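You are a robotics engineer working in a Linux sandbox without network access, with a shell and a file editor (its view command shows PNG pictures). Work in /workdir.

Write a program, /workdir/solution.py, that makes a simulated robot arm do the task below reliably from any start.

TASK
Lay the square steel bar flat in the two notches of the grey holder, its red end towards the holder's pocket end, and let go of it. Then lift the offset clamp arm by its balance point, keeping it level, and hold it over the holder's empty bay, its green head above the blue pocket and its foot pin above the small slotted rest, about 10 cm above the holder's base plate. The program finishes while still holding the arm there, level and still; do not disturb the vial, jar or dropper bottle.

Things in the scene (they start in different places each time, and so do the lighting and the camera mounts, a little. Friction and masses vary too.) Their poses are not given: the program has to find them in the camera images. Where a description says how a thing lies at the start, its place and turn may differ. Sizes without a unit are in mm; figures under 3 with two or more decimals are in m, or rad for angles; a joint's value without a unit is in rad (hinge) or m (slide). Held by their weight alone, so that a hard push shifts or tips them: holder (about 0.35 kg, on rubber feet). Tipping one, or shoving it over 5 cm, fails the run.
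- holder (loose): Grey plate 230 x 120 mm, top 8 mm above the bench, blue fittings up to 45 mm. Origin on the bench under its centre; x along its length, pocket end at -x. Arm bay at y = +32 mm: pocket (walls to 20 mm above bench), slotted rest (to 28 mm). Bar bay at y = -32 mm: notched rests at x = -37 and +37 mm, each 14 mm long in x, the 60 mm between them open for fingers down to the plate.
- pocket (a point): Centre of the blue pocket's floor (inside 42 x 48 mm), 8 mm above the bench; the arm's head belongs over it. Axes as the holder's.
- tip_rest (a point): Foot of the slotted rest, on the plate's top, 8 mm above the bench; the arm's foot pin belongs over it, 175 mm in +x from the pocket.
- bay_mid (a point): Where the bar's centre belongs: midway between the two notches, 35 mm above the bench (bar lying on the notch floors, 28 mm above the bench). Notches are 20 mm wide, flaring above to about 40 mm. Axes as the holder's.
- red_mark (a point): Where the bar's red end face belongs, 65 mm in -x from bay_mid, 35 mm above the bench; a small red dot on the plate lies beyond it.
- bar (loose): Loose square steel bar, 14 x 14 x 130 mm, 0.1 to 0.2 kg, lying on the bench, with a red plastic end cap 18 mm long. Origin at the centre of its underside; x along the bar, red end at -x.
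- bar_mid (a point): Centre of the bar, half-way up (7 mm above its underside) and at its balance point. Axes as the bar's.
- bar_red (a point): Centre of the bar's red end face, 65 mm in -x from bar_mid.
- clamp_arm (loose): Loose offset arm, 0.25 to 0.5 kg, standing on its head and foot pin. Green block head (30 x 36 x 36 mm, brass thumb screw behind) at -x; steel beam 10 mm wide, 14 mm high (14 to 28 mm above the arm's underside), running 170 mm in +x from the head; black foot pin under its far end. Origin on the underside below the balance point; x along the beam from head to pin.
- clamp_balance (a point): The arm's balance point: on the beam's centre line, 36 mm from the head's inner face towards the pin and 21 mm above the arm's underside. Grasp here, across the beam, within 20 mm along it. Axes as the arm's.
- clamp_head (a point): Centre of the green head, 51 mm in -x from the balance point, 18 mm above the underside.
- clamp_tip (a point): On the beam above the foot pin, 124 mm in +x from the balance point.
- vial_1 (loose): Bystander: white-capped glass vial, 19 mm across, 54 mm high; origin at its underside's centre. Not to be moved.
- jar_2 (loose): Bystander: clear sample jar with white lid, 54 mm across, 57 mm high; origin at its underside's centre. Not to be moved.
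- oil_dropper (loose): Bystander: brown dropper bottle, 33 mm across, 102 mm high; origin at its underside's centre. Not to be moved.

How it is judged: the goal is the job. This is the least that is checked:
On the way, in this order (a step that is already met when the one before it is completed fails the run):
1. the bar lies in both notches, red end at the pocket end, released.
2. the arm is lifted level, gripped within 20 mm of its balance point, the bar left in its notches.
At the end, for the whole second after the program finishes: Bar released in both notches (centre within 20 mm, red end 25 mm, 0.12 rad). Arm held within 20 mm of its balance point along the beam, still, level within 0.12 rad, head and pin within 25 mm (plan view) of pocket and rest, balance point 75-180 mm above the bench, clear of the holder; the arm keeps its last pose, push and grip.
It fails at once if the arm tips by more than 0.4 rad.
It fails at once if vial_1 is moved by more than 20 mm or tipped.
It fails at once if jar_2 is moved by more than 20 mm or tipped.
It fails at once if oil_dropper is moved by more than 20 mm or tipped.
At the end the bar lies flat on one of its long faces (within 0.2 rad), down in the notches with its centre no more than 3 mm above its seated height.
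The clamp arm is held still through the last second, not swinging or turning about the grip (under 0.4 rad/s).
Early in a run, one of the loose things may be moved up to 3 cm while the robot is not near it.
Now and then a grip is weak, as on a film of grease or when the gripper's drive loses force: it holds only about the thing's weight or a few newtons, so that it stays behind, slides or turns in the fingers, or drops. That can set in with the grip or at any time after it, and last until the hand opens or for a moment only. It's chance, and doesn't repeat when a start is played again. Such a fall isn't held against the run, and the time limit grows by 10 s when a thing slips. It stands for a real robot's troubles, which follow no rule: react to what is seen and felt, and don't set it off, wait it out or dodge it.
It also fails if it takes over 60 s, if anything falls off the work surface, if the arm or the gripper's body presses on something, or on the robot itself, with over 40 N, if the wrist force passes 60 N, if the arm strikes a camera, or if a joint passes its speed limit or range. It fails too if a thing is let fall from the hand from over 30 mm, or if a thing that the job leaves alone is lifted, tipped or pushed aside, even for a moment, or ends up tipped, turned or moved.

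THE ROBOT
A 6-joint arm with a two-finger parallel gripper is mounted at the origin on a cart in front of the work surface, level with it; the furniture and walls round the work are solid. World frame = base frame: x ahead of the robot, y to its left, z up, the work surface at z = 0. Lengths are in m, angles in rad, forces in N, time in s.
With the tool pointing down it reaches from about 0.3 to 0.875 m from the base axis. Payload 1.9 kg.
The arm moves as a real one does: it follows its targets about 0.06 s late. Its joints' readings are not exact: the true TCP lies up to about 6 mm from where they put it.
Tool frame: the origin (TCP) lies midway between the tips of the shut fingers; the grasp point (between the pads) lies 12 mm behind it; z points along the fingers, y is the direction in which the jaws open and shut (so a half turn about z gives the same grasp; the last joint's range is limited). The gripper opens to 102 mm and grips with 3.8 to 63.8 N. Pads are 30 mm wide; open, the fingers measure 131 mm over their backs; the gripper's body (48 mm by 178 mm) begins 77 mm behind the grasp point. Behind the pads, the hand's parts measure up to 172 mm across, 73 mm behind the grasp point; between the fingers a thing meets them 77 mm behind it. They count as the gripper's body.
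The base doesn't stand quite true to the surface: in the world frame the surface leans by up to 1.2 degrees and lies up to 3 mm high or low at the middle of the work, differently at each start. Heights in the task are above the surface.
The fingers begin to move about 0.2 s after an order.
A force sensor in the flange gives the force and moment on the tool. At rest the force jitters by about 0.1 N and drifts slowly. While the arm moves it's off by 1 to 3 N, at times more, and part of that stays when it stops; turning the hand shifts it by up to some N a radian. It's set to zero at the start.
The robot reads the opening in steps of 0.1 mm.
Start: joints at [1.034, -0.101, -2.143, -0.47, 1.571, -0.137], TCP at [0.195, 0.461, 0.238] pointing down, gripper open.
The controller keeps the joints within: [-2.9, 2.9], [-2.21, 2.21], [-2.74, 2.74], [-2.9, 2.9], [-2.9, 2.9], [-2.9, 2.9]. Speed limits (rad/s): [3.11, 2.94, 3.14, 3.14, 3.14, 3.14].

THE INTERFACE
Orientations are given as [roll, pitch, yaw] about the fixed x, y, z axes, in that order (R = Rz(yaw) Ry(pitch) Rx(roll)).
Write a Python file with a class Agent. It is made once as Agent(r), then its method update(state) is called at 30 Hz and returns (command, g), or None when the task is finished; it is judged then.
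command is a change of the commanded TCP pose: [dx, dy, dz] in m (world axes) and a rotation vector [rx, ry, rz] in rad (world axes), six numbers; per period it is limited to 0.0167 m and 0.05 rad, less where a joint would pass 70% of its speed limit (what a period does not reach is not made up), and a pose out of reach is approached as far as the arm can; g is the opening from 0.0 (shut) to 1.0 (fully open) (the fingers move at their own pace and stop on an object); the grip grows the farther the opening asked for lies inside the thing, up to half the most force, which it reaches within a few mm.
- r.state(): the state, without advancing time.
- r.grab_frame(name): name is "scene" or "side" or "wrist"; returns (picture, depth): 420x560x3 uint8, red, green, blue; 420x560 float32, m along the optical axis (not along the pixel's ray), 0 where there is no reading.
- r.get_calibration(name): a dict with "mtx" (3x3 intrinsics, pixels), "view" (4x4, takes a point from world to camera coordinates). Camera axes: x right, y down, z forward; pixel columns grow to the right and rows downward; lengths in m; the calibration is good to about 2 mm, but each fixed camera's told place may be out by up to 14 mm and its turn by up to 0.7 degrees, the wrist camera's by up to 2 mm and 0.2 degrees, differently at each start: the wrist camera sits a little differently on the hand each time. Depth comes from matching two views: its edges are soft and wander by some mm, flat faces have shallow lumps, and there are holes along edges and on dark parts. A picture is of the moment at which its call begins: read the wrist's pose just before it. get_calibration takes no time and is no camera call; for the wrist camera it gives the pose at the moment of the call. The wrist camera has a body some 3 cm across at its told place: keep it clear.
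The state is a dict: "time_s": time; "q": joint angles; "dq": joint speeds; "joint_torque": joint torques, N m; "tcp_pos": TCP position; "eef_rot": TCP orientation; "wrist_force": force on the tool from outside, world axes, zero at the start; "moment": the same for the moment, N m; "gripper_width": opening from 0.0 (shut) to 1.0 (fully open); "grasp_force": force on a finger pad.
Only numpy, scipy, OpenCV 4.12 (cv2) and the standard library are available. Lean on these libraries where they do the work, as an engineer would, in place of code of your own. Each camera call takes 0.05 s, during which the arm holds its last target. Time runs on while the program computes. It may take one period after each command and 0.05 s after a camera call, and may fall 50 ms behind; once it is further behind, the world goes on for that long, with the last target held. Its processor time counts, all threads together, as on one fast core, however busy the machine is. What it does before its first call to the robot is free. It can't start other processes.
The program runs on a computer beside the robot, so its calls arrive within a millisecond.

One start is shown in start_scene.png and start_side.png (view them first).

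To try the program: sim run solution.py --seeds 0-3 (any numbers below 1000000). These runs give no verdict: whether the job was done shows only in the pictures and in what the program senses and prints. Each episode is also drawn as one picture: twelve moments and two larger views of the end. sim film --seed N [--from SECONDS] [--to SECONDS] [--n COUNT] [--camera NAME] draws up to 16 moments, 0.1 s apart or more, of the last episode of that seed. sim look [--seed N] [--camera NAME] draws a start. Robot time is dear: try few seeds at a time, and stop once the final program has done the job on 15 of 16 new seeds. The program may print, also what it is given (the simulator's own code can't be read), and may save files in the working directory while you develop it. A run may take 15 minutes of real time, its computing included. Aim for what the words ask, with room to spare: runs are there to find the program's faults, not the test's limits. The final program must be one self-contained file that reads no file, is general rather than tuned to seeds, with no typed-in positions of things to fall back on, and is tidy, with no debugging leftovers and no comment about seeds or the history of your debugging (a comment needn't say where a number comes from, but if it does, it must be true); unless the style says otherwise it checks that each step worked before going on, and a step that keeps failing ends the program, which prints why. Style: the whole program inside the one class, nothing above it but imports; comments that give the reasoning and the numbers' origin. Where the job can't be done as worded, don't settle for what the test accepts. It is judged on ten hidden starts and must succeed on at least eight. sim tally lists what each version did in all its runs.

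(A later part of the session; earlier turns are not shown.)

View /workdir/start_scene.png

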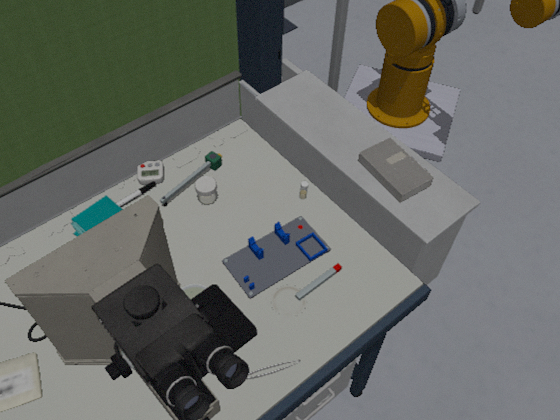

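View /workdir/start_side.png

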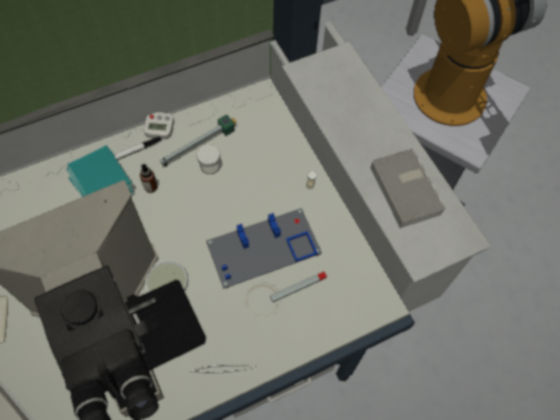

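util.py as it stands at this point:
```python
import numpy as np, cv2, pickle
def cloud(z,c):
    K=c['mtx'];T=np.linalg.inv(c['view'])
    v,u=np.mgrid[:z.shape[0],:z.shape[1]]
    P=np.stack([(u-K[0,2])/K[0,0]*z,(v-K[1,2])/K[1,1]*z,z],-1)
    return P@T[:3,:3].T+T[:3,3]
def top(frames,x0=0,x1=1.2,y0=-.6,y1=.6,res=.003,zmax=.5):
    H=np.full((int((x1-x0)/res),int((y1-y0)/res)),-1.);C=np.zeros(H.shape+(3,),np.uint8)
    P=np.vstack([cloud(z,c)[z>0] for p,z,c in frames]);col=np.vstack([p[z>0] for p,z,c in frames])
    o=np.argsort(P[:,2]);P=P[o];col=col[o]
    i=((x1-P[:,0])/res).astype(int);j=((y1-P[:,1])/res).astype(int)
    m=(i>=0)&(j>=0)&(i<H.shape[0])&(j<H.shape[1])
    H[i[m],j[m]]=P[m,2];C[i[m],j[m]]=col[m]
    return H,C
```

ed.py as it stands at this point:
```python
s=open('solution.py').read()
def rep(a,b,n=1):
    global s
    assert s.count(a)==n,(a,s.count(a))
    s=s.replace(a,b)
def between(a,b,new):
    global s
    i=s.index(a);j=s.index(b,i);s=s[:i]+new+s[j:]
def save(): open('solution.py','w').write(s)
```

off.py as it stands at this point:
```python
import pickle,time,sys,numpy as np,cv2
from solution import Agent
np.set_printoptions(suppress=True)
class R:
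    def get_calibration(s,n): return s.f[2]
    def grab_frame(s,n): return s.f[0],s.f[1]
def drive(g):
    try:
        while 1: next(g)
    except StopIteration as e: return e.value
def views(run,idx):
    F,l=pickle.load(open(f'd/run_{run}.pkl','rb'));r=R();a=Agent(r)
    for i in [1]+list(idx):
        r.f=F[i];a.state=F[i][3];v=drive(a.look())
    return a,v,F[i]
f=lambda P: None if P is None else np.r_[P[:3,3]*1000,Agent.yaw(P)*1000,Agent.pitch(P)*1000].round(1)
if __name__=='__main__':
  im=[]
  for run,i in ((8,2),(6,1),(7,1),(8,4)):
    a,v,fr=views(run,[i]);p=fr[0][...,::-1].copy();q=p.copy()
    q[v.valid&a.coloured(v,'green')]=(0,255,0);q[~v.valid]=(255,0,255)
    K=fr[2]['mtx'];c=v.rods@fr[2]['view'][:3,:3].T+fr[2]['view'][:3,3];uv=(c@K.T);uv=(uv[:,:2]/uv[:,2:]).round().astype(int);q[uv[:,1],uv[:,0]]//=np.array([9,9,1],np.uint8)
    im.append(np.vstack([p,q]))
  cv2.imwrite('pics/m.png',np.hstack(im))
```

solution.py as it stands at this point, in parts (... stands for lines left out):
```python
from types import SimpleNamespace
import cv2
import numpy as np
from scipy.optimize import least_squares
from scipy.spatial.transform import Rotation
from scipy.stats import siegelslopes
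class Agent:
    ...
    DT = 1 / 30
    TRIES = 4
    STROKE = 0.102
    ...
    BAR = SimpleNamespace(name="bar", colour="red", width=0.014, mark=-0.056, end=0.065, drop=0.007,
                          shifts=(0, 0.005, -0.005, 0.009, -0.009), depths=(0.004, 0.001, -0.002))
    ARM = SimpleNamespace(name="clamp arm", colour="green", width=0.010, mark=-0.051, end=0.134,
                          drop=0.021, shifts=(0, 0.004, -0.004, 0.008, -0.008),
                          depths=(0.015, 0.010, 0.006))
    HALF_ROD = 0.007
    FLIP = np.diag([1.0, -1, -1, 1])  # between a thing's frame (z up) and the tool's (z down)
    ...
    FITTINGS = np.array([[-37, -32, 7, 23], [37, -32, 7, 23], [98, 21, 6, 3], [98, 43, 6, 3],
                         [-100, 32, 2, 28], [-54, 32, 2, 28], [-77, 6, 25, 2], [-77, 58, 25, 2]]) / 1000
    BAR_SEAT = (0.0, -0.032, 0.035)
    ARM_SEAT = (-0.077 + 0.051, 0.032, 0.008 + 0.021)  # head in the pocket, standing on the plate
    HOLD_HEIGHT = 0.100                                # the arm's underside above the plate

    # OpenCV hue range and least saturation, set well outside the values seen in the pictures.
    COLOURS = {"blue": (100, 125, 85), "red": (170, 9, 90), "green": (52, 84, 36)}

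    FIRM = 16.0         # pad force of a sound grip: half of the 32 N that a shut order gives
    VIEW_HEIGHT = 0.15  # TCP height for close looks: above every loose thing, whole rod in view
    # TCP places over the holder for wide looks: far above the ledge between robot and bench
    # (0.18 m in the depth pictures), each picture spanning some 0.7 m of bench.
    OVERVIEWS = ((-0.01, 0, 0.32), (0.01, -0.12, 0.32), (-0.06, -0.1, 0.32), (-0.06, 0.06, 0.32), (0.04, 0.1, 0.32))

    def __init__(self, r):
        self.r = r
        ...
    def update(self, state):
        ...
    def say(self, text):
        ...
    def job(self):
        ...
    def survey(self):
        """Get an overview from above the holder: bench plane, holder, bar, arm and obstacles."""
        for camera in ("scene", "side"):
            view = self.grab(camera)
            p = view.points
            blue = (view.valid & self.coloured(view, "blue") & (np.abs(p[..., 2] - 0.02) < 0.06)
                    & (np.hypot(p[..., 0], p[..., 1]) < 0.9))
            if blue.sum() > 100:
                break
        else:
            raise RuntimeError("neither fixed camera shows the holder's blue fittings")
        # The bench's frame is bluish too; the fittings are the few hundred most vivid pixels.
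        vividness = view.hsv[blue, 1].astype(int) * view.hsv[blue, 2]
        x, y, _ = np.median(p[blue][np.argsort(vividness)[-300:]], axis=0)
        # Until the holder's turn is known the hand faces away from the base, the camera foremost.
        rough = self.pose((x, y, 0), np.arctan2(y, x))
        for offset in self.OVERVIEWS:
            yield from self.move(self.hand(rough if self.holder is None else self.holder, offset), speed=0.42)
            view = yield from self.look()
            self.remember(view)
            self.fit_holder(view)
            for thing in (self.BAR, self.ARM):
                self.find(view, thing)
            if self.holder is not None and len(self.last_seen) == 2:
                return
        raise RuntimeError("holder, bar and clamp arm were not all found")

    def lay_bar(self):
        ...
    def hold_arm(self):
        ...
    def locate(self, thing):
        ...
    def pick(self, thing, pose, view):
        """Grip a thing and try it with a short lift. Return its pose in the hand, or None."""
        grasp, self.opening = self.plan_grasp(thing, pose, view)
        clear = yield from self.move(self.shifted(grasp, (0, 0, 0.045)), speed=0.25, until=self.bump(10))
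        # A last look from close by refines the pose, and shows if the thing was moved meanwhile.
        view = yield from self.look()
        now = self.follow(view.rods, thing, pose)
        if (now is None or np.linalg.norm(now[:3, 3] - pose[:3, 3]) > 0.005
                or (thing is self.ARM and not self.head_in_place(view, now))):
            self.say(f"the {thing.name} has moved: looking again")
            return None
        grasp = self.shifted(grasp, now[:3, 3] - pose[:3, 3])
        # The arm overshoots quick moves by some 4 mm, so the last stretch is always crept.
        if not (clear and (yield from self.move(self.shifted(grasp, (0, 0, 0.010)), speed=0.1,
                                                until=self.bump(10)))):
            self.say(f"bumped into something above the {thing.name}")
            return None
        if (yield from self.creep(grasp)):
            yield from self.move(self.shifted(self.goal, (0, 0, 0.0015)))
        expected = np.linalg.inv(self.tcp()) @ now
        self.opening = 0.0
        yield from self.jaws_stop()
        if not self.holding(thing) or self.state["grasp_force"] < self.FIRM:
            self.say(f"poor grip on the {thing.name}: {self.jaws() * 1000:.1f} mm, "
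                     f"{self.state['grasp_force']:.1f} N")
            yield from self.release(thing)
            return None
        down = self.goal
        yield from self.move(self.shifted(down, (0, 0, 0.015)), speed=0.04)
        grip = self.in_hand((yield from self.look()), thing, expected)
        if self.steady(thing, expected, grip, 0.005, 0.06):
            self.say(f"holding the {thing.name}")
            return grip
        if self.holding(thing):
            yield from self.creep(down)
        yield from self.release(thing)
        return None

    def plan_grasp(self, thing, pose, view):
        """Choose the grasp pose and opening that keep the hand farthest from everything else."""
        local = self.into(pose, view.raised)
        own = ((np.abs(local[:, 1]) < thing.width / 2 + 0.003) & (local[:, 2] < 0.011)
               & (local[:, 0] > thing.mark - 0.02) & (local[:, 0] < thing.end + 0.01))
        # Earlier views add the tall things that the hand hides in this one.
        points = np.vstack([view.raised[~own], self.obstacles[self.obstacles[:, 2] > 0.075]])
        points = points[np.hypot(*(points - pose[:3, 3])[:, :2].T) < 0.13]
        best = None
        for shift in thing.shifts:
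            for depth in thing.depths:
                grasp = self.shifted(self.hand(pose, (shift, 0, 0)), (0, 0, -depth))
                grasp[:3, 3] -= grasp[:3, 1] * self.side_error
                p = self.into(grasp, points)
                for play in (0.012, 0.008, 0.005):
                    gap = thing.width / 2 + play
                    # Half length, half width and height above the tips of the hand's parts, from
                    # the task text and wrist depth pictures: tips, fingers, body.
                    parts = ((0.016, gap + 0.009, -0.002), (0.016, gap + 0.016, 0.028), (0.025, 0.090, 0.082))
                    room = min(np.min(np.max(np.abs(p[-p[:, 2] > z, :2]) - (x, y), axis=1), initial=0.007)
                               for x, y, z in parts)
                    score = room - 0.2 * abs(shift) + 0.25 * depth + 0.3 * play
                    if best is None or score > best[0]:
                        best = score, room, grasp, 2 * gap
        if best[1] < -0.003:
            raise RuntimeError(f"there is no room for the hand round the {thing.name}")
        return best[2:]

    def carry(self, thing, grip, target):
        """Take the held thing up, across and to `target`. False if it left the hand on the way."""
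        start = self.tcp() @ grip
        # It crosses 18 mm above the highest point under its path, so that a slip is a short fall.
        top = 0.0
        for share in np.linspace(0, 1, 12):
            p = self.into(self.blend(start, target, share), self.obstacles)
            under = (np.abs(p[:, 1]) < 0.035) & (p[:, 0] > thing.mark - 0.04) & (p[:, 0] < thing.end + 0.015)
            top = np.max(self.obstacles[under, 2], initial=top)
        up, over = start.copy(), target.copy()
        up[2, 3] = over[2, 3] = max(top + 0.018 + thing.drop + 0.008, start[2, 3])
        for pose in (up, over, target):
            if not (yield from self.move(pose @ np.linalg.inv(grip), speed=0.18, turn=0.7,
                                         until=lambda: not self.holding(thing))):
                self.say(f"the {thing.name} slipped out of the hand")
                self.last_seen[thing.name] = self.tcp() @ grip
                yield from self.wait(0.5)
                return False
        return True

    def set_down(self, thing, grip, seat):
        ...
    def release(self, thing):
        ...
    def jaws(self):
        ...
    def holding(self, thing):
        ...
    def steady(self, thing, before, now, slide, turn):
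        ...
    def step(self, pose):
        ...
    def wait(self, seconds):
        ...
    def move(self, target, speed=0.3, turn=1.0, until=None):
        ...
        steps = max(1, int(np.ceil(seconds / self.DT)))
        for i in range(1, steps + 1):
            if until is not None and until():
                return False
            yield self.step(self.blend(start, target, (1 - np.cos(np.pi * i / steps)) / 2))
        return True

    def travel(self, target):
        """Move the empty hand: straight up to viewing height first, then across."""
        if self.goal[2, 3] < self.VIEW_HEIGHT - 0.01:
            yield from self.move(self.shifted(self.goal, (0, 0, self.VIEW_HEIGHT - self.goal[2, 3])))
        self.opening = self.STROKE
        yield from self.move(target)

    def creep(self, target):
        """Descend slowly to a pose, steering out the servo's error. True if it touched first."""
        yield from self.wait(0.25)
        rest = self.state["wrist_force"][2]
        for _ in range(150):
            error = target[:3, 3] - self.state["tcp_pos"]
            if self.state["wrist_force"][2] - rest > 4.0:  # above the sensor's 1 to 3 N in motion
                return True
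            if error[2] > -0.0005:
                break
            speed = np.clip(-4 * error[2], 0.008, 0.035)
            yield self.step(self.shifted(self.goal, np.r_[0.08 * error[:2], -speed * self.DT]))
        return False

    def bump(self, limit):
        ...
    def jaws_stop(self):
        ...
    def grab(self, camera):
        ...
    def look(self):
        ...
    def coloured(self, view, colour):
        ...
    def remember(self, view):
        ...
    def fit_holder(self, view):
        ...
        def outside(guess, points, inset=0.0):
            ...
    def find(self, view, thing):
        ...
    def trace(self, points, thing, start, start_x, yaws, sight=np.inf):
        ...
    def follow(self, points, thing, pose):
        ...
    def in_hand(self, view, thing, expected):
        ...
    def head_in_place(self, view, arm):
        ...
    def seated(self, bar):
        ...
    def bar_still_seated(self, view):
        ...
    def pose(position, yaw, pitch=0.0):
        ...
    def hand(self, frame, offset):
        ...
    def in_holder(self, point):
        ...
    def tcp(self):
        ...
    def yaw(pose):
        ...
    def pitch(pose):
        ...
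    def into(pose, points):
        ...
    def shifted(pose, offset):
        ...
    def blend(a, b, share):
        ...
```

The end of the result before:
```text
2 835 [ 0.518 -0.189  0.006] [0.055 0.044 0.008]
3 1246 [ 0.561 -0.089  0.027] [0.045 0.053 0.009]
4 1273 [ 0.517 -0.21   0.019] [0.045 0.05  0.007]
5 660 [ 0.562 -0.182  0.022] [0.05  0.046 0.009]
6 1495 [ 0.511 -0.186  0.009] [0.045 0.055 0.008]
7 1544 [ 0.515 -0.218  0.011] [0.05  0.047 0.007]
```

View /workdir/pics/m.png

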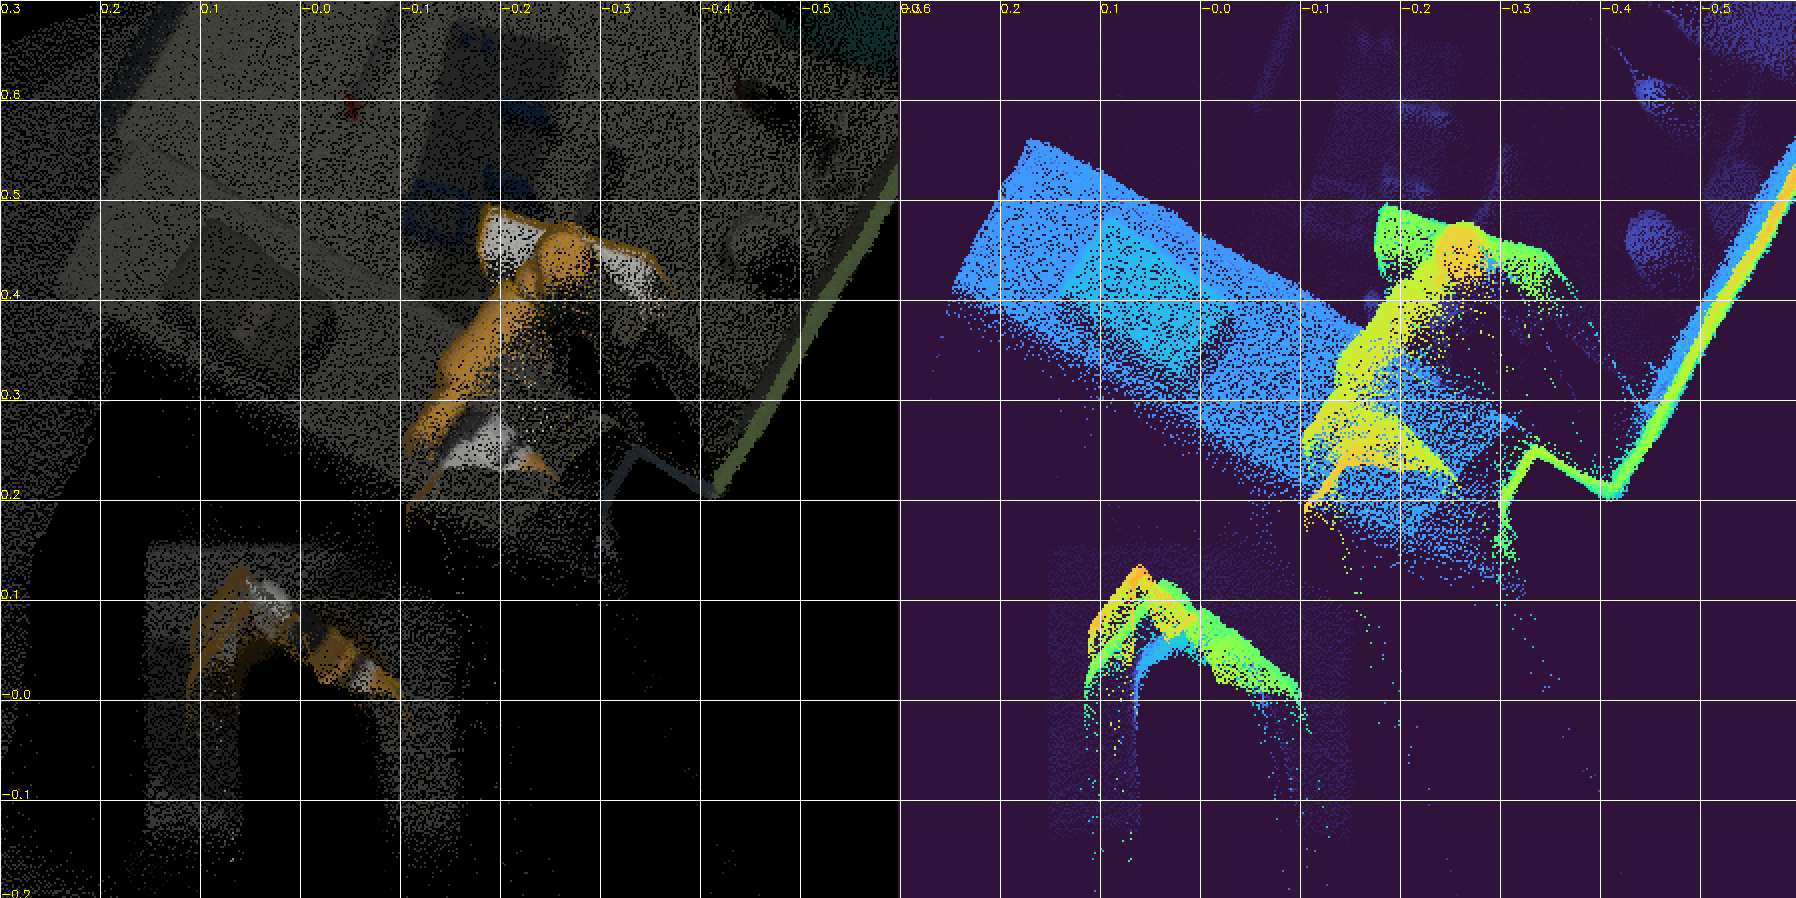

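```bash
cd /workdir; mkdir -p looks; for i in $(seq 7 36); do cp pics/look_$i.png looks/$((i+3)).png; done; for s in $(seq 40 109); do f=$(sim look --seed $s --camera side | awk '{print $2}'); mv $f looks/$s.png; done
python3 - <<'E'
from util import *
d=pickle.load(open('d/cap_0.pkl','rb'));c=d['side'][2];T=np.linalg.inv(c['view']);K=c['mtx']
def w(uv,z):
    r=T[:3,:3]@np.linalg.solve(K,[*uv,1]);return (T[:3,3]+r*(z-T[2,3])/r[2])[:2]
out=[]
for s in range(10,110):
    h=cv2.cvtColor(cv2.imread(f'looks/{s}.png'),cv2.COLOR_BGR2HSV).astype(int)
    def blob(m):
        n,l,st,ce=cv2.connectedComponentsWithStats(m.astype(np.uint8));k=[i for i in range(1,n) if 40<st[i,4]<500 and 150<ce[i][0]<400 and 95<ce[i][1]<380];return ce[max(k,key=lambda i:st[i,4])] if k else None
    g=blob((h[...,0]>58)&(h[...,0]<82)&(h[...,1]>60))
    b=(h[...,0]>105)&(h[...,0]<118)&(h[...,1]>150)&(h[...,2]>90);B=w(np.median(np.argwhere(b),0)[::-1],.03)
    if g is None: print(s,'none');continue
    G=w(g,.03);P=G+.051*np.array([np.cos(-.55),np.sin(-.55)])
    out.append((np.arctan2(P[1],P[0])-np.arcsin(.07/np.linalg.norm(P)),s,*P,*B))
o=np.array(sorted(out));np.set_printoptions(suppress=True,precision=3);print(o[:14]);print(o[:,2:].min(0),o[:,2:].max(0))
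im=[cv2.imread(f'looks/{int(s)}.png')[20:370,80:440] for s in o[:10,1]]
cv2.imwrite('pics/m.png',np.vstack([np.hstack(im[:5]),np.hstack(im[5:])]))
E
```

View /workdir/pics/m.png

```text
10 none
11 none
22 none
29 none
34 none
44 none
71 none
102 none
[[ -0.916  35.      0.402  -0.409   0.515  -0.224]
 [ -0.89  108.      0.433  -0.423   0.527  -0.198]
 [ -0.865  14.      0.422  -0.387   0.529  -0.231]
 [ -0.845 107.      0.454  -0.407   0.572  -0.193]
 [ -0.845  67.      0.456  -0.408   0.462  -0.222]
 [ -0.821  19.      0.467  -0.399   0.586  -0.092]
 [ -0.808  86.      0.424  -0.342   0.52   -0.158]
 [ -0.804  54.      0.408  -0.322   0.51   -0.165]
 [ -0.8    25.      0.413  -0.324   0.529  -0.236]
 [ -0.793  28.      0.417  -0.323   0.548  -0.191]
 [ -0.793  89.      0.454  -0.361   0.49   -0.269]
 [ -0.792  83.      0.436  -0.342   0.512  -0.2  ]
 [ -0.792 105.      0.458  -0.364   0.584  -0.022]
 [ -0.787  95.      0.432  -0.334   0.558  -0.162]]
[ 0.402 -0.423    nan    nan] [ 0.587 -0.202    nan    nan]
numpy/_core/fromnumeric.py:3860: RuntimeWarning: Mean of empty slice.
  return _methods._mean(a, axis=axis, dtype=dtype,
numpy/_core/_methods.py:136: RuntimeWarning: invalid value encountered in divide
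  ret = um.true_divide(
```

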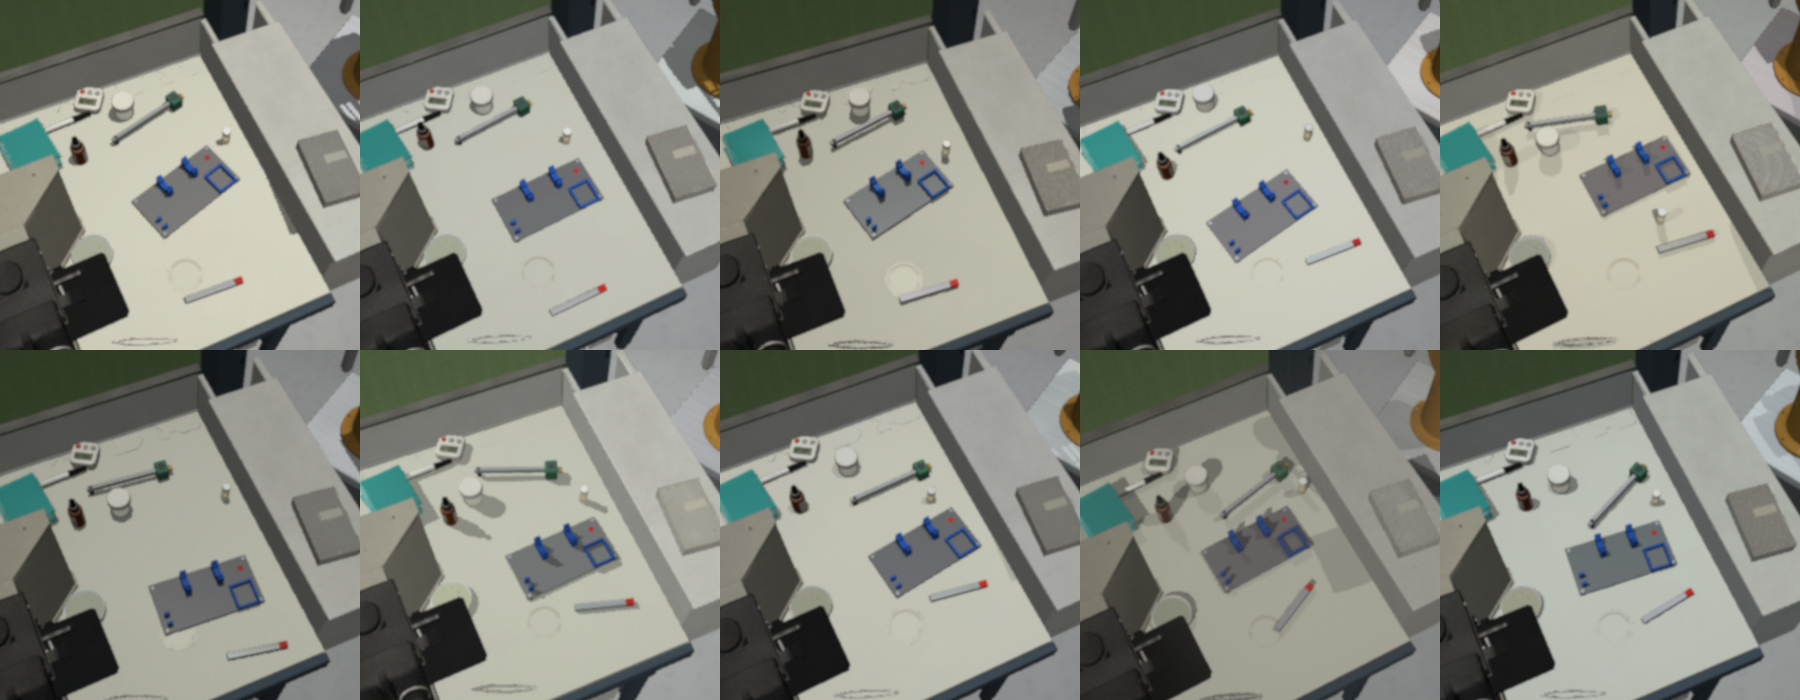

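```bash
cd /workdir; cat solution.py wrap.txt > dev.py; cat >> dev.py <<'E'
    def look(s):
        v=yield from super().look()
        if s.state['q'][0]<-.72:
            s.grab('scene');s.grab('side')
        return v
E
sim run dev.py --seeds 35,67,11 | grep -v -e creep.touch=F -e 'find bar'
```

```text
seed 35: stopped at 18.25 s: the arm or the gripper's body pressed on something with over 40 N (arm forearm on post_c0) (18.25 s, 0.17 s of it while the program computed)
  peaks (forces smoothed over 0.04 s; joint_speed as a share of its limit): {'wrist_N': 7.31, 'joint_speed': 0.37}
  printed:
      3.1 s    holder True [555.8, -199.0, 4.2, -226.3, -0.0]
      3.1 s    find clamp arm [430.7, -377.2, 21.9, -259.0, 2.2]
      5.5 s    plan [0.0, 0.0, -4.0] open 0.038
      9.3 s    inhand bar [1.0, 0.4, -4.0, 0.0, 3.3] F=31.9 w=13.9
      9.3 s  holding the bar
     13.1 s    holder True [539.1, -180.9, 3.8, -229.8, -0.0]
     13.1 s    inhand bar [1.0, 0.3, -4.2, 0.0, 8.8] F=31.9 w=13.9
     14.9 s    creep touch=True err [ 0.6 -0.4  1.4]
     17.2 s    holder True [539.3, -179.8, 3.9, -222.0, -0.0]
     17.2 s    seated True [0.6, -0.6, 0.4, -0.3, -0.4]
     17.2 s  the bar lies in its notches
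seed 67: stopped at 17.22 s: the arm or the gripper's body pressed on something with over 40 N (arm forearm on post_c0) (17.22 s, 0.14 s of it while the program computed)
  peaks (forces smoothed over 0.04 s; joint_speed as a share of its limit): {'wrist_N': 3.67, 'joint_speed': 0.39}
  printed:
      3.1 s    holder True [506.8, -195.8, 4.0, -485.3, -0.0]
      3.1 s    find clamp arm [458.0, -384.8, 22.6, -812.2, -3.0]
      5.0 s    plan [0.0, -0.0, -4.0] open 0.030
      8.8 s    inhand bar [0.5, 1.3, -2.9, 0.0, 3.2] F=17.9 w=13.9
      8.8 s  holding the bar
     11.8 s    holder True [507.6, -197.6, 3.4, -490.4, -0.0]
     11.8 s    inhand bar [0.4, 1.2, -2.5, 0.0, 17.2] F=17.8 w=13.9
     16.2 s    holder True [507.8, -197.2, 3.7, -488.1, -0.0]
     16.2 s    seated True [-0.1, -0.1, 0.3, -1.7, 0.5]
     16.2 s  the bar lies in its notches
seed 11: ran (26.16 s, 0.16 s of it while the program computed)
  peaks (forces smoothed over 0.04 s; joint_speed as a share of its limit): {'wrist_N': 5.92, 'joint_speed': 0.36}
  printed:
      3.2 s    holder True [568.6, -204.5, 0.7, -594.2, -0.0]
      3.2 s    find clamp arm [496.2, -285.0, 20.9, -481.7, 20.0]
      5.3 s    plan [-0.1, -0.0, -4.0] open 0.038
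      9.0 s    inhand bar [1.1, 0.8, -3.6, 0.0, -13.7] F=31.9 w=13.8
      9.0 s  holding the bar
     12.5 s    holder True [569.0, -205.4, 0.8, -597.3, -0.0]
     12.5 s    inhand bar [0.7, 0.7, -3.9, 0.0, -6.8] F=31.9 w=13.8
     14.4 s    creep touch=True err [ 0.6 -0.3  1.8]
     16.7 s    holder True [569.2, -205.0, 0.9, -594.4, -0.0]
     16.7 s    seated True [0.5, -0.6, 0.4, 5.9, 1.9]
     16.7 s  the bar lies in its notches
     17.7 s    find clamp arm [497.2, -286.2, 21.5, -486.2, 15.4]
     17.7 s    head True 898 0.0153 -0.0346
     17.7 s    plan [-0.2, 0.8, -15.0] open 0.034
     18.9 s    head True 1309 0.0154 -0.0351
     21.4 s    inhand clamp arm [1.1, 0.8, -14.4, 0.0, -16.0] F=31.9 w=9.9
     21.4 s  holding the clamp arm
     24.1 s    holder True [569.2, -203.8, 0.7, -601.1, -0.0]
     24.1 s    inhand clamp arm [1.1, 1.0, -14.4, 0.0, -16.9] F=31.9 w=9.9
     24.8 s    inhand clamp arm [1.1, 1.0, -14.5, 0.0, -15.5] F=31.9 w=9.9
     24.8 s    seated True [0.9, -1.0, 0.5, -0.0, 0.0]
     24.8 s  done: the bar is in its notches and the arm is held over its bay
    d/run_9.pkl
seed 11 drawn, picture: /workdir/pics/film_12_11.png
seed 35 drawn, picture: /workdir/pics/film_12_35.png
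seed 67 drawn, picture: /workdir/pics/film_12_67.png
3 run
```

```bash
cd /workdir; sim film --seed 67 --from 16.4 --to 17.3 --n 6 --camera side; sim film --seed 35 --from 17.6 --to 18.3 --n 4 --camera scene
```

View /workdir/pics/film_12_67.png

```text
picture: /workdir/pics/part_0_67.png
picture: /workdir/pics/part_1_35.png
```

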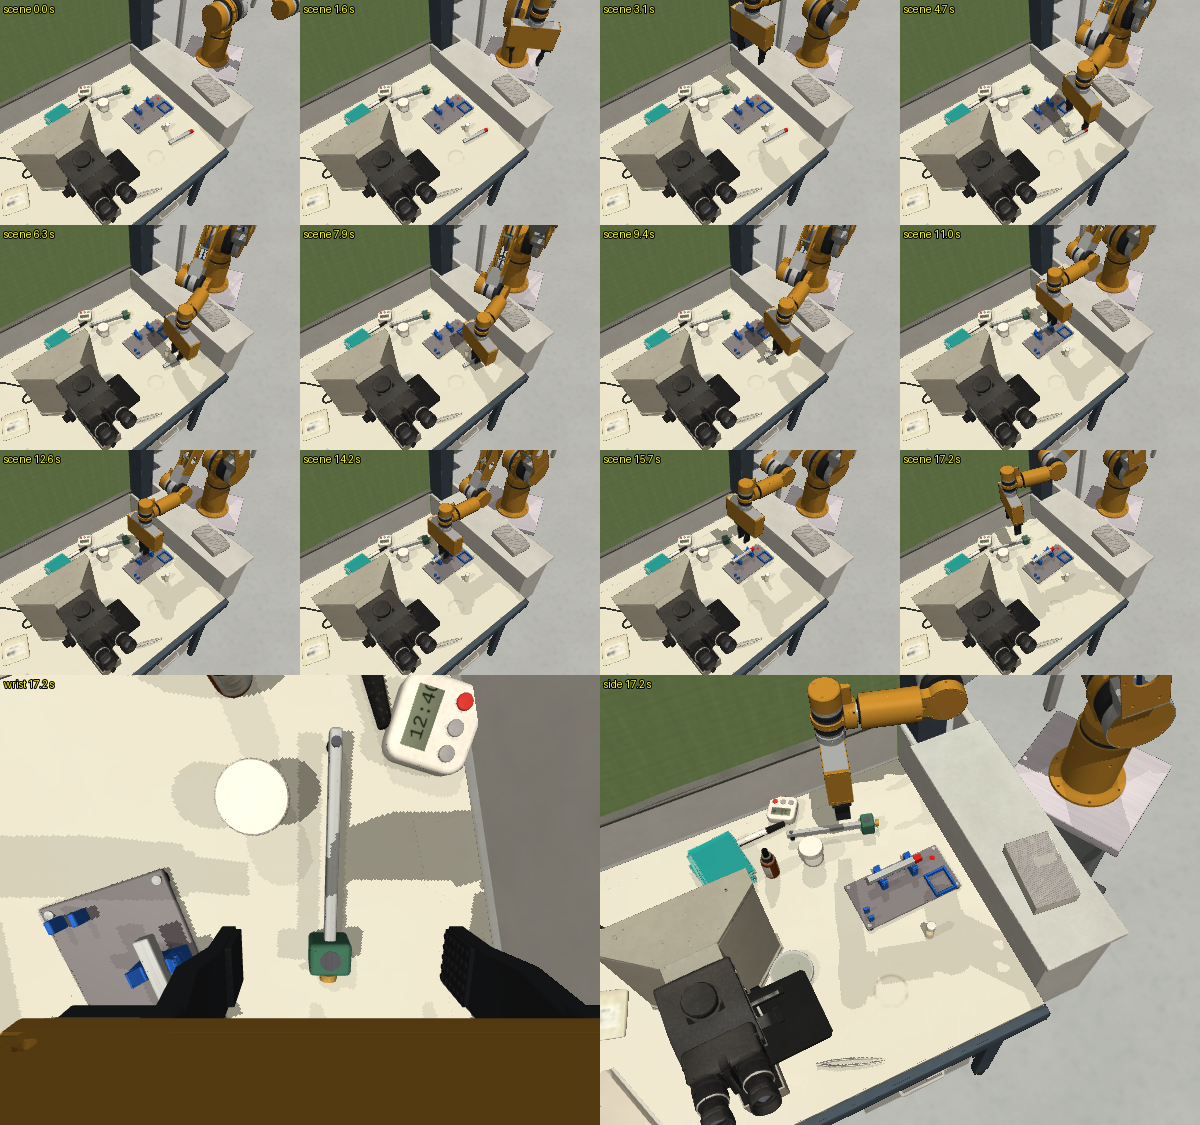

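```bash
cd /workdir; python3 - <<'E'
from ed import *
rep('''    FIRM = 16.0         # pad force of a sound grip: half of the 32 N that a shut order gives
''','''    # A tall post stands at the bench's right, and the forearm reaches it with the first joint at
    # about -0.81. That joint follows the wrist's centre, which lies on the tool's axis behind the
    # TCP and to the left of the arm's plane. All three were measured; the limit keeps 15 mm free.
    SWING_LIMIT = -0.775
    WRIST_BACK = 0.27
    WRIST_ASIDE = 0.07

    FIRM = 27.0         # least pad force of a sound grip; a shut order gives 32 N
''')
rep("yield from self.move(self.hand(rough if self.holder is None else self.holder, offset), speed=0.42)",
    "yield from self.travel(self.hand(rough if self.holder is None else self.holder, offset))")
between("    def travel(","    def creep(",'''    def travel(self, target):
        """Take the open hand to a viewing pose, or as near to it as the post allows."""
        if self.goal[2, 3] < self.VIEW_HEIGHT - 0.01:
            yield from self.move(self.shifted(self.goal, (0, 0, self.VIEW_HEIGHT - self.goal[2, 3])))
        self.opening = self.STROKE
        # A view loses nothing by keeping another 10 mm away.
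        yield from self.move(self.shifted(target, self.sidestep(target, 0.01)), speed=0.38)

    def sidestep(self, tool, spare=0.0):
        """How far the wrist must move from this tool pose to keep the forearm off the post."""
        left = np.array([-np.sin(self.SWING_LIMIT), np.cos(self.SWING_LIMIT), 0])
        wrist = tool[:3, 3] - self.WRIST_BACK * tool[:3, 2]
        return left * max(0.0, self.WRIST_ASIDE + spare - wrist @ left)

''')
rep('''        clear = yield from self.move(self.shifted(grasp, (0, 0, 0.045))''','''        # The hand lines up, and the jaws narrow, while it is still above the bystanders.
        yield from self.move(self.shifted(grasp, (0, 0, 0.11)))
        clear = yield from self.move(self.shifted(grasp, (0, 0, 0.045))''')
rep('''        best = None
        for shift in thing.shifts:
            for depth in thing.depths:
                grasp = self.shifted(self.hand(pose, (shift, 0, 0)), (0, 0, -depth))
                grasp[:3, 3] -= grasp[:3, 1] * self.side_error
''','''        upright = self.hand(pose, (0, 0, 0))
        along, across = self.lean(upright)
        leaning = upright @ self.pose((0, 0, 0), 0, -along)
        leaning[:3, :3] = leaning[:3, :3] @ Rotation.from_euler("x", across).as_matrix()
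        dip = 0.015 * abs(along) + 0.026 * abs(across)  # of the open fingers' lowest corner
        best = None
        for shift in thing.shifts:
            for depth in thing.depths:
                grasp = self.shifted(leaning, shift * pose[:3, 0] + leaning[:3, :3] @ (0, -self.side_error, depth - dip))
''')
rep('''    def carry(''','''    def lean(self, tool):
        """Angles by which to lean the wrist along the tool's x and y to keep clear of the post.

        Leaning along the rod leaves it level, leaning across rolls it, so the first is preferred
        eight to one; but it only helps as far as the rod points the way the wrist has to go."""
        need = tool[:3, :2].T @ self.sidestep(tool) / self.WRIST_BACK
        if not need.any():
            return 0.0, 0.0
        share = need * (8, 1)
        along, across = share * (need @ need) / (share @ need)
        if abs(along) > 0.45 or abs(across) > 0.25:
            raise RuntimeError("the post is in the way of the grasp")
        return along, across

    def carry(''')
save()
E
python3 - <<'E'
from off import *
a=Agent(None)
for p,y in (((.4307,-.3772,.02),-.259),((.458,-.3848,.02),-.812),((.41,-.4,.02),-.6),((.468,-.387,.02),-.613)):
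    pose=a.pose(p,y);v=type('V',(),dict(raised=np.zeros((0,3))))
    g,o=a.plan_grasp(a.ARM,pose,v);W=g[:3,3]-.27*g[:3,2]
    print(np.round(a.lean(a.hand(pose,(0,0,0))),3),g[:3,3].round(4),np.arctan2(W[1],W[0])-np.arcsin(.07/np.hypot(*W[:2])),(np.linalg.inv(pose)@g)[:3,:3].round(2).tolist())
F,l=pickle.load(open('d/run_8.pkl','rb'))
for st,g,o in l[570:790:8]: print(round(st['time_s'],1),st['q'][0].round(3),st['joint_torque'][0].round(1),(1000*(st['tcp_pos']-g[:3,3])).round(1),round(np.arctan2(st['tcp_pos'][1],st['tcp_pos'][0])-np.arcsin(.07/np.hypot(*st['tcp_pos'][:2])),3))
for run in (2,3,4,5,6,7,9):
    a,v,fr=views(run,[]);P=v.points[v.solid&(abs(v.height-.15)<.004)];d=P[:,:2]@(np.cos(-.49),np.sin(-.49));t=P[:,:2]@(np.sin(.49),np.cos(.49));m=(t>0)&(t<.25)&(d<.5)
    print(run,a.bench.round(4),'lean left',round(-a.bench[:2]@(.72,.7),4),'ledge',np.percentile(d[m],99.5).round(4) if m.any() else None)
E
```

```text
[ 0.206 -0.045] [ 0.4327 -0.3782  0.0095] -0.8792963176632874 [[0.98, -0.01, 0.2], [0.0, -1.0, -0.05], [0.2, 0.04, -0.98]]
[-0.027 -0.09 ] [ 0.457  -0.3853  0.0078] -0.7777260344477746 [[1.0, 0.0, -0.03], [0.0, -1.0, -0.09], [-0.03, 0.09, -1.0]]
[ 0.293 -0.207] [ 0.4106 -0.4017  0.0151] -0.8329150397499248 [[0.96, -0.06, 0.28], [0.0, -0.98, -0.21], [0.29, 0.2, -0.94]]
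[ 0.077 -0.059] [ 0.4684 -0.3881  0.0077] -0.7874522517187412 [[1.0, -0.0, 0.08], [-0.0, -1.0, -0.06], [0.08, 0.06, -1.0]]
19.6 -0.313 -1.7 [ 0.2  0.1 -1.4] -0.316
20.0 -0.313 -9.0 [1.9 5.  0.5] -0.316
20.2 -0.361 -9.1 [ 6.2 17.3  0.3] -0.364
20.5 -0.471 -5.9 [ 8.6 23.4  0.7] -0.474
20.8 -0.605 -1.4 [ 8.2 23.1  1.5] -0.608
21.0 -0.723 2.0 [ 5.1 16.   1.1] -0.726
21.3 -0.789 3.8 [1.1 4.7 0.7] -0.792
21.6 -0.798 2.1 [-0.   0.3  0.4] -0.8
21.9 -0.797 0.5 [ 1.4  0.  10. ] -0.8
22.1 -0.798 -3.5 [ 2.5  0.8 18.6] -0.8
22.4 -0.801 -2.7 [0.9 1.9 7.8] -0.803
22.7 -0.803 -2.9 [ 0.3  1.2 -0.4] -0.805
23.0 -0.803 -3.2 [ 0.9 -0.   6.4] -0.806
23.3 -0.804 -3.0 [-0.   0.8  8. ] -0.806
23.5 -0.804 -2.8 [-0.6  1.3 -1.7] -0.807
23.8 -0.804 -2.9 [ 0.8 -0.1  4.8] -0.807
24.1 -0.804 -2.9 [-0.1  1.   0.6] -0.807
24.3 -0.804 -2.9 [0.1 0.5 0.2] -0.807
24.6 -0.805 -2.6 [ 0.2  0.3 -0.5] -0.807
24.9 -0.805 -2.3 [ 0.3  0.2 -2.9] -0.807
25.1 -0.805 -2.1 [ 0.6 -0.1  1.3] -0.807
25.4 -0.805 -2.0 [0.3 0.3 0.9] -0.807
25.7 -0.805 -1.1 [ -1.4   1.8 -15.8] -0.807
26.0 -0.805 -0.1 [-0.3  0.4 -9.8] -0.807
26.2 -0.804 3.8 [-0.2 -1.7  2.3] -0.807
26.5 -0.791 4.1 [-2.4 -4.5 -1.5] -0.794
26.8 -0.758 3.9 [-2.7 -8.2  0.4] -0.761
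27.0 -0.708 3.8 [ -3.6 -10.9   0.5] -0.711
2 [-0.0098  0.0017  0.0098] lean left 0.0059 ledge 0.374
3 [ 0.0206  0.0142 -0.0057] lean left -0.0248 ledge 0.371
4 [-0.0061 -0.0013  0.0096] lean left 0.0053 ledge 0.3663
5 [ 0.006  -0.0185 -0.0034] lean left 0.0086 ledge None
6 [ 0.0192 -0.0037 -0.0057] lean left -0.0112 ledge None
7 [ 0.0019 -0.0008  0.0002] lean left -0.0008 ledge 0.3689
9 [ 0.0134 -0.0079 -0.0086] lean left -0.0041 ledge None
```

```bash
cd /workdir; sed -i 's|self.pose((0, 0, 0), 0, -along)|self.pose((0, 0, 0), 0, along)|' solution.py
cat solution.py > probe.py; cat >> probe.py <<'E'
    def job(self):
        self.goal=self.tcp()
        yield from self.survey()
        print('bench',self.bench,'lean left',-self.bench[:2]@(.72,.7))
        def P(q,r,pitch):
            az=q+np.arcsin(.07/r);T=self.pose((r*np.cos(az),r*np.sin(az),.13),q)@self.FLIP
            return T@self.pose((0,0,0),0,pitch)
        for r,pitch in ((.56,0),(.61,0),(.66,0),(.56,.25)):
            yield from self.move(P(-.70,r,pitch));yield from self.move(P(-.75,r,pitch),speed=.05)
            T=[]
            for q in np.arange(-.75,-.87,-.0006):
                yield self.step(P(q,r,pitch));T.append(self.state['joint_torque'][0])
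                if len(T)>25 and np.mean(T[-2:])<np.median(T[10:])-2.5: break
            print(r,pitch,'q1',self.state['q'][0].round(4),round(q,4),np.round(T[-8:],1),self.state['q'].round(3))
            yield from self.move(P(-.70,r,pitch),speed=.1)
        # sideways lean, to check the wrist centre's distance
        T=P(-.6,.58,0);yield from self.move(T);yield from self.wait(.4);print(self.state['q'][0],self.state['tcp_pos'])
        T=T.copy();T[:3,:3]=T[:3,:3]@Rotation.from_euler('x',-.2).as_matrix();yield from self.move(T);yield from self.wait(.4)
        t=self.tcp()
        for L in(.24,.26,.28,.3):
            W=t[:3,3]-L*t[:3,2];print(L,np.arctan2(W[1],W[0])-np.arcsin(.07/np.hypot(*W[:2])),self.state['q'][0])
E
sim run probe.py --seeds 26
```

```text
seed 26: ran (29.18 s, 0.15 s of it while the program computed)
  peaks (forces smoothed over 0.04 s; joint_speed as a share of its limit): {'wrist_N': 1.21, 'joint_speed': 0.35}
  printed:
    bench [ 0.00380992 -0.00402705  0.00028008] lean left 7.57959592061078e-05
    0.56 0 q1 -0.8137 -0.819 [-2.4 -2.4 -2.4 -2.4 -2.4 -3.4 -6.  -8.1] [-0.814  0.274 -2.105 -0.81   1.571  0.003]
    0.61 0 q1 -0.7916 -0.7962 [-2.4 -2.3 -2.3 -2.4 -2.4 -2.3 -3.7 -6.7] [-0.792  0.386 -1.943 -0.759  1.571  0.003]
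    0.66 0 q1 -0.792 -0.7968 [-2.3 -2.4 -2.3 -2.3 -2.2 -3.4 -5.8 -7.7] [-0.792  0.496 -1.771 -0.696  1.571  0.003]
    0.56 0.25 q1 -0.7908 -0.7956 [-2.4 -2.3 -2.3 -2.3 -2.4 -2.6 -5.4 -7.7] [-0.791  0.337 -1.852 -0.369  1.572  0.003]
    -0.5970245685661647 [ 0.51458858 -0.26722922  0.12994328]
    0.24 -0.5190035326039067 -0.5160902870412237
    0.26 -0.5122172312839147 -0.5160902870412237
    0.28 -0.5054439993969257 -0.5160902870412237
    0.3 -0.49868440264951575 -0.5160902870412237
seed 26 drawn, picture: /workdir/pics/film_13_26.png
1 run
```

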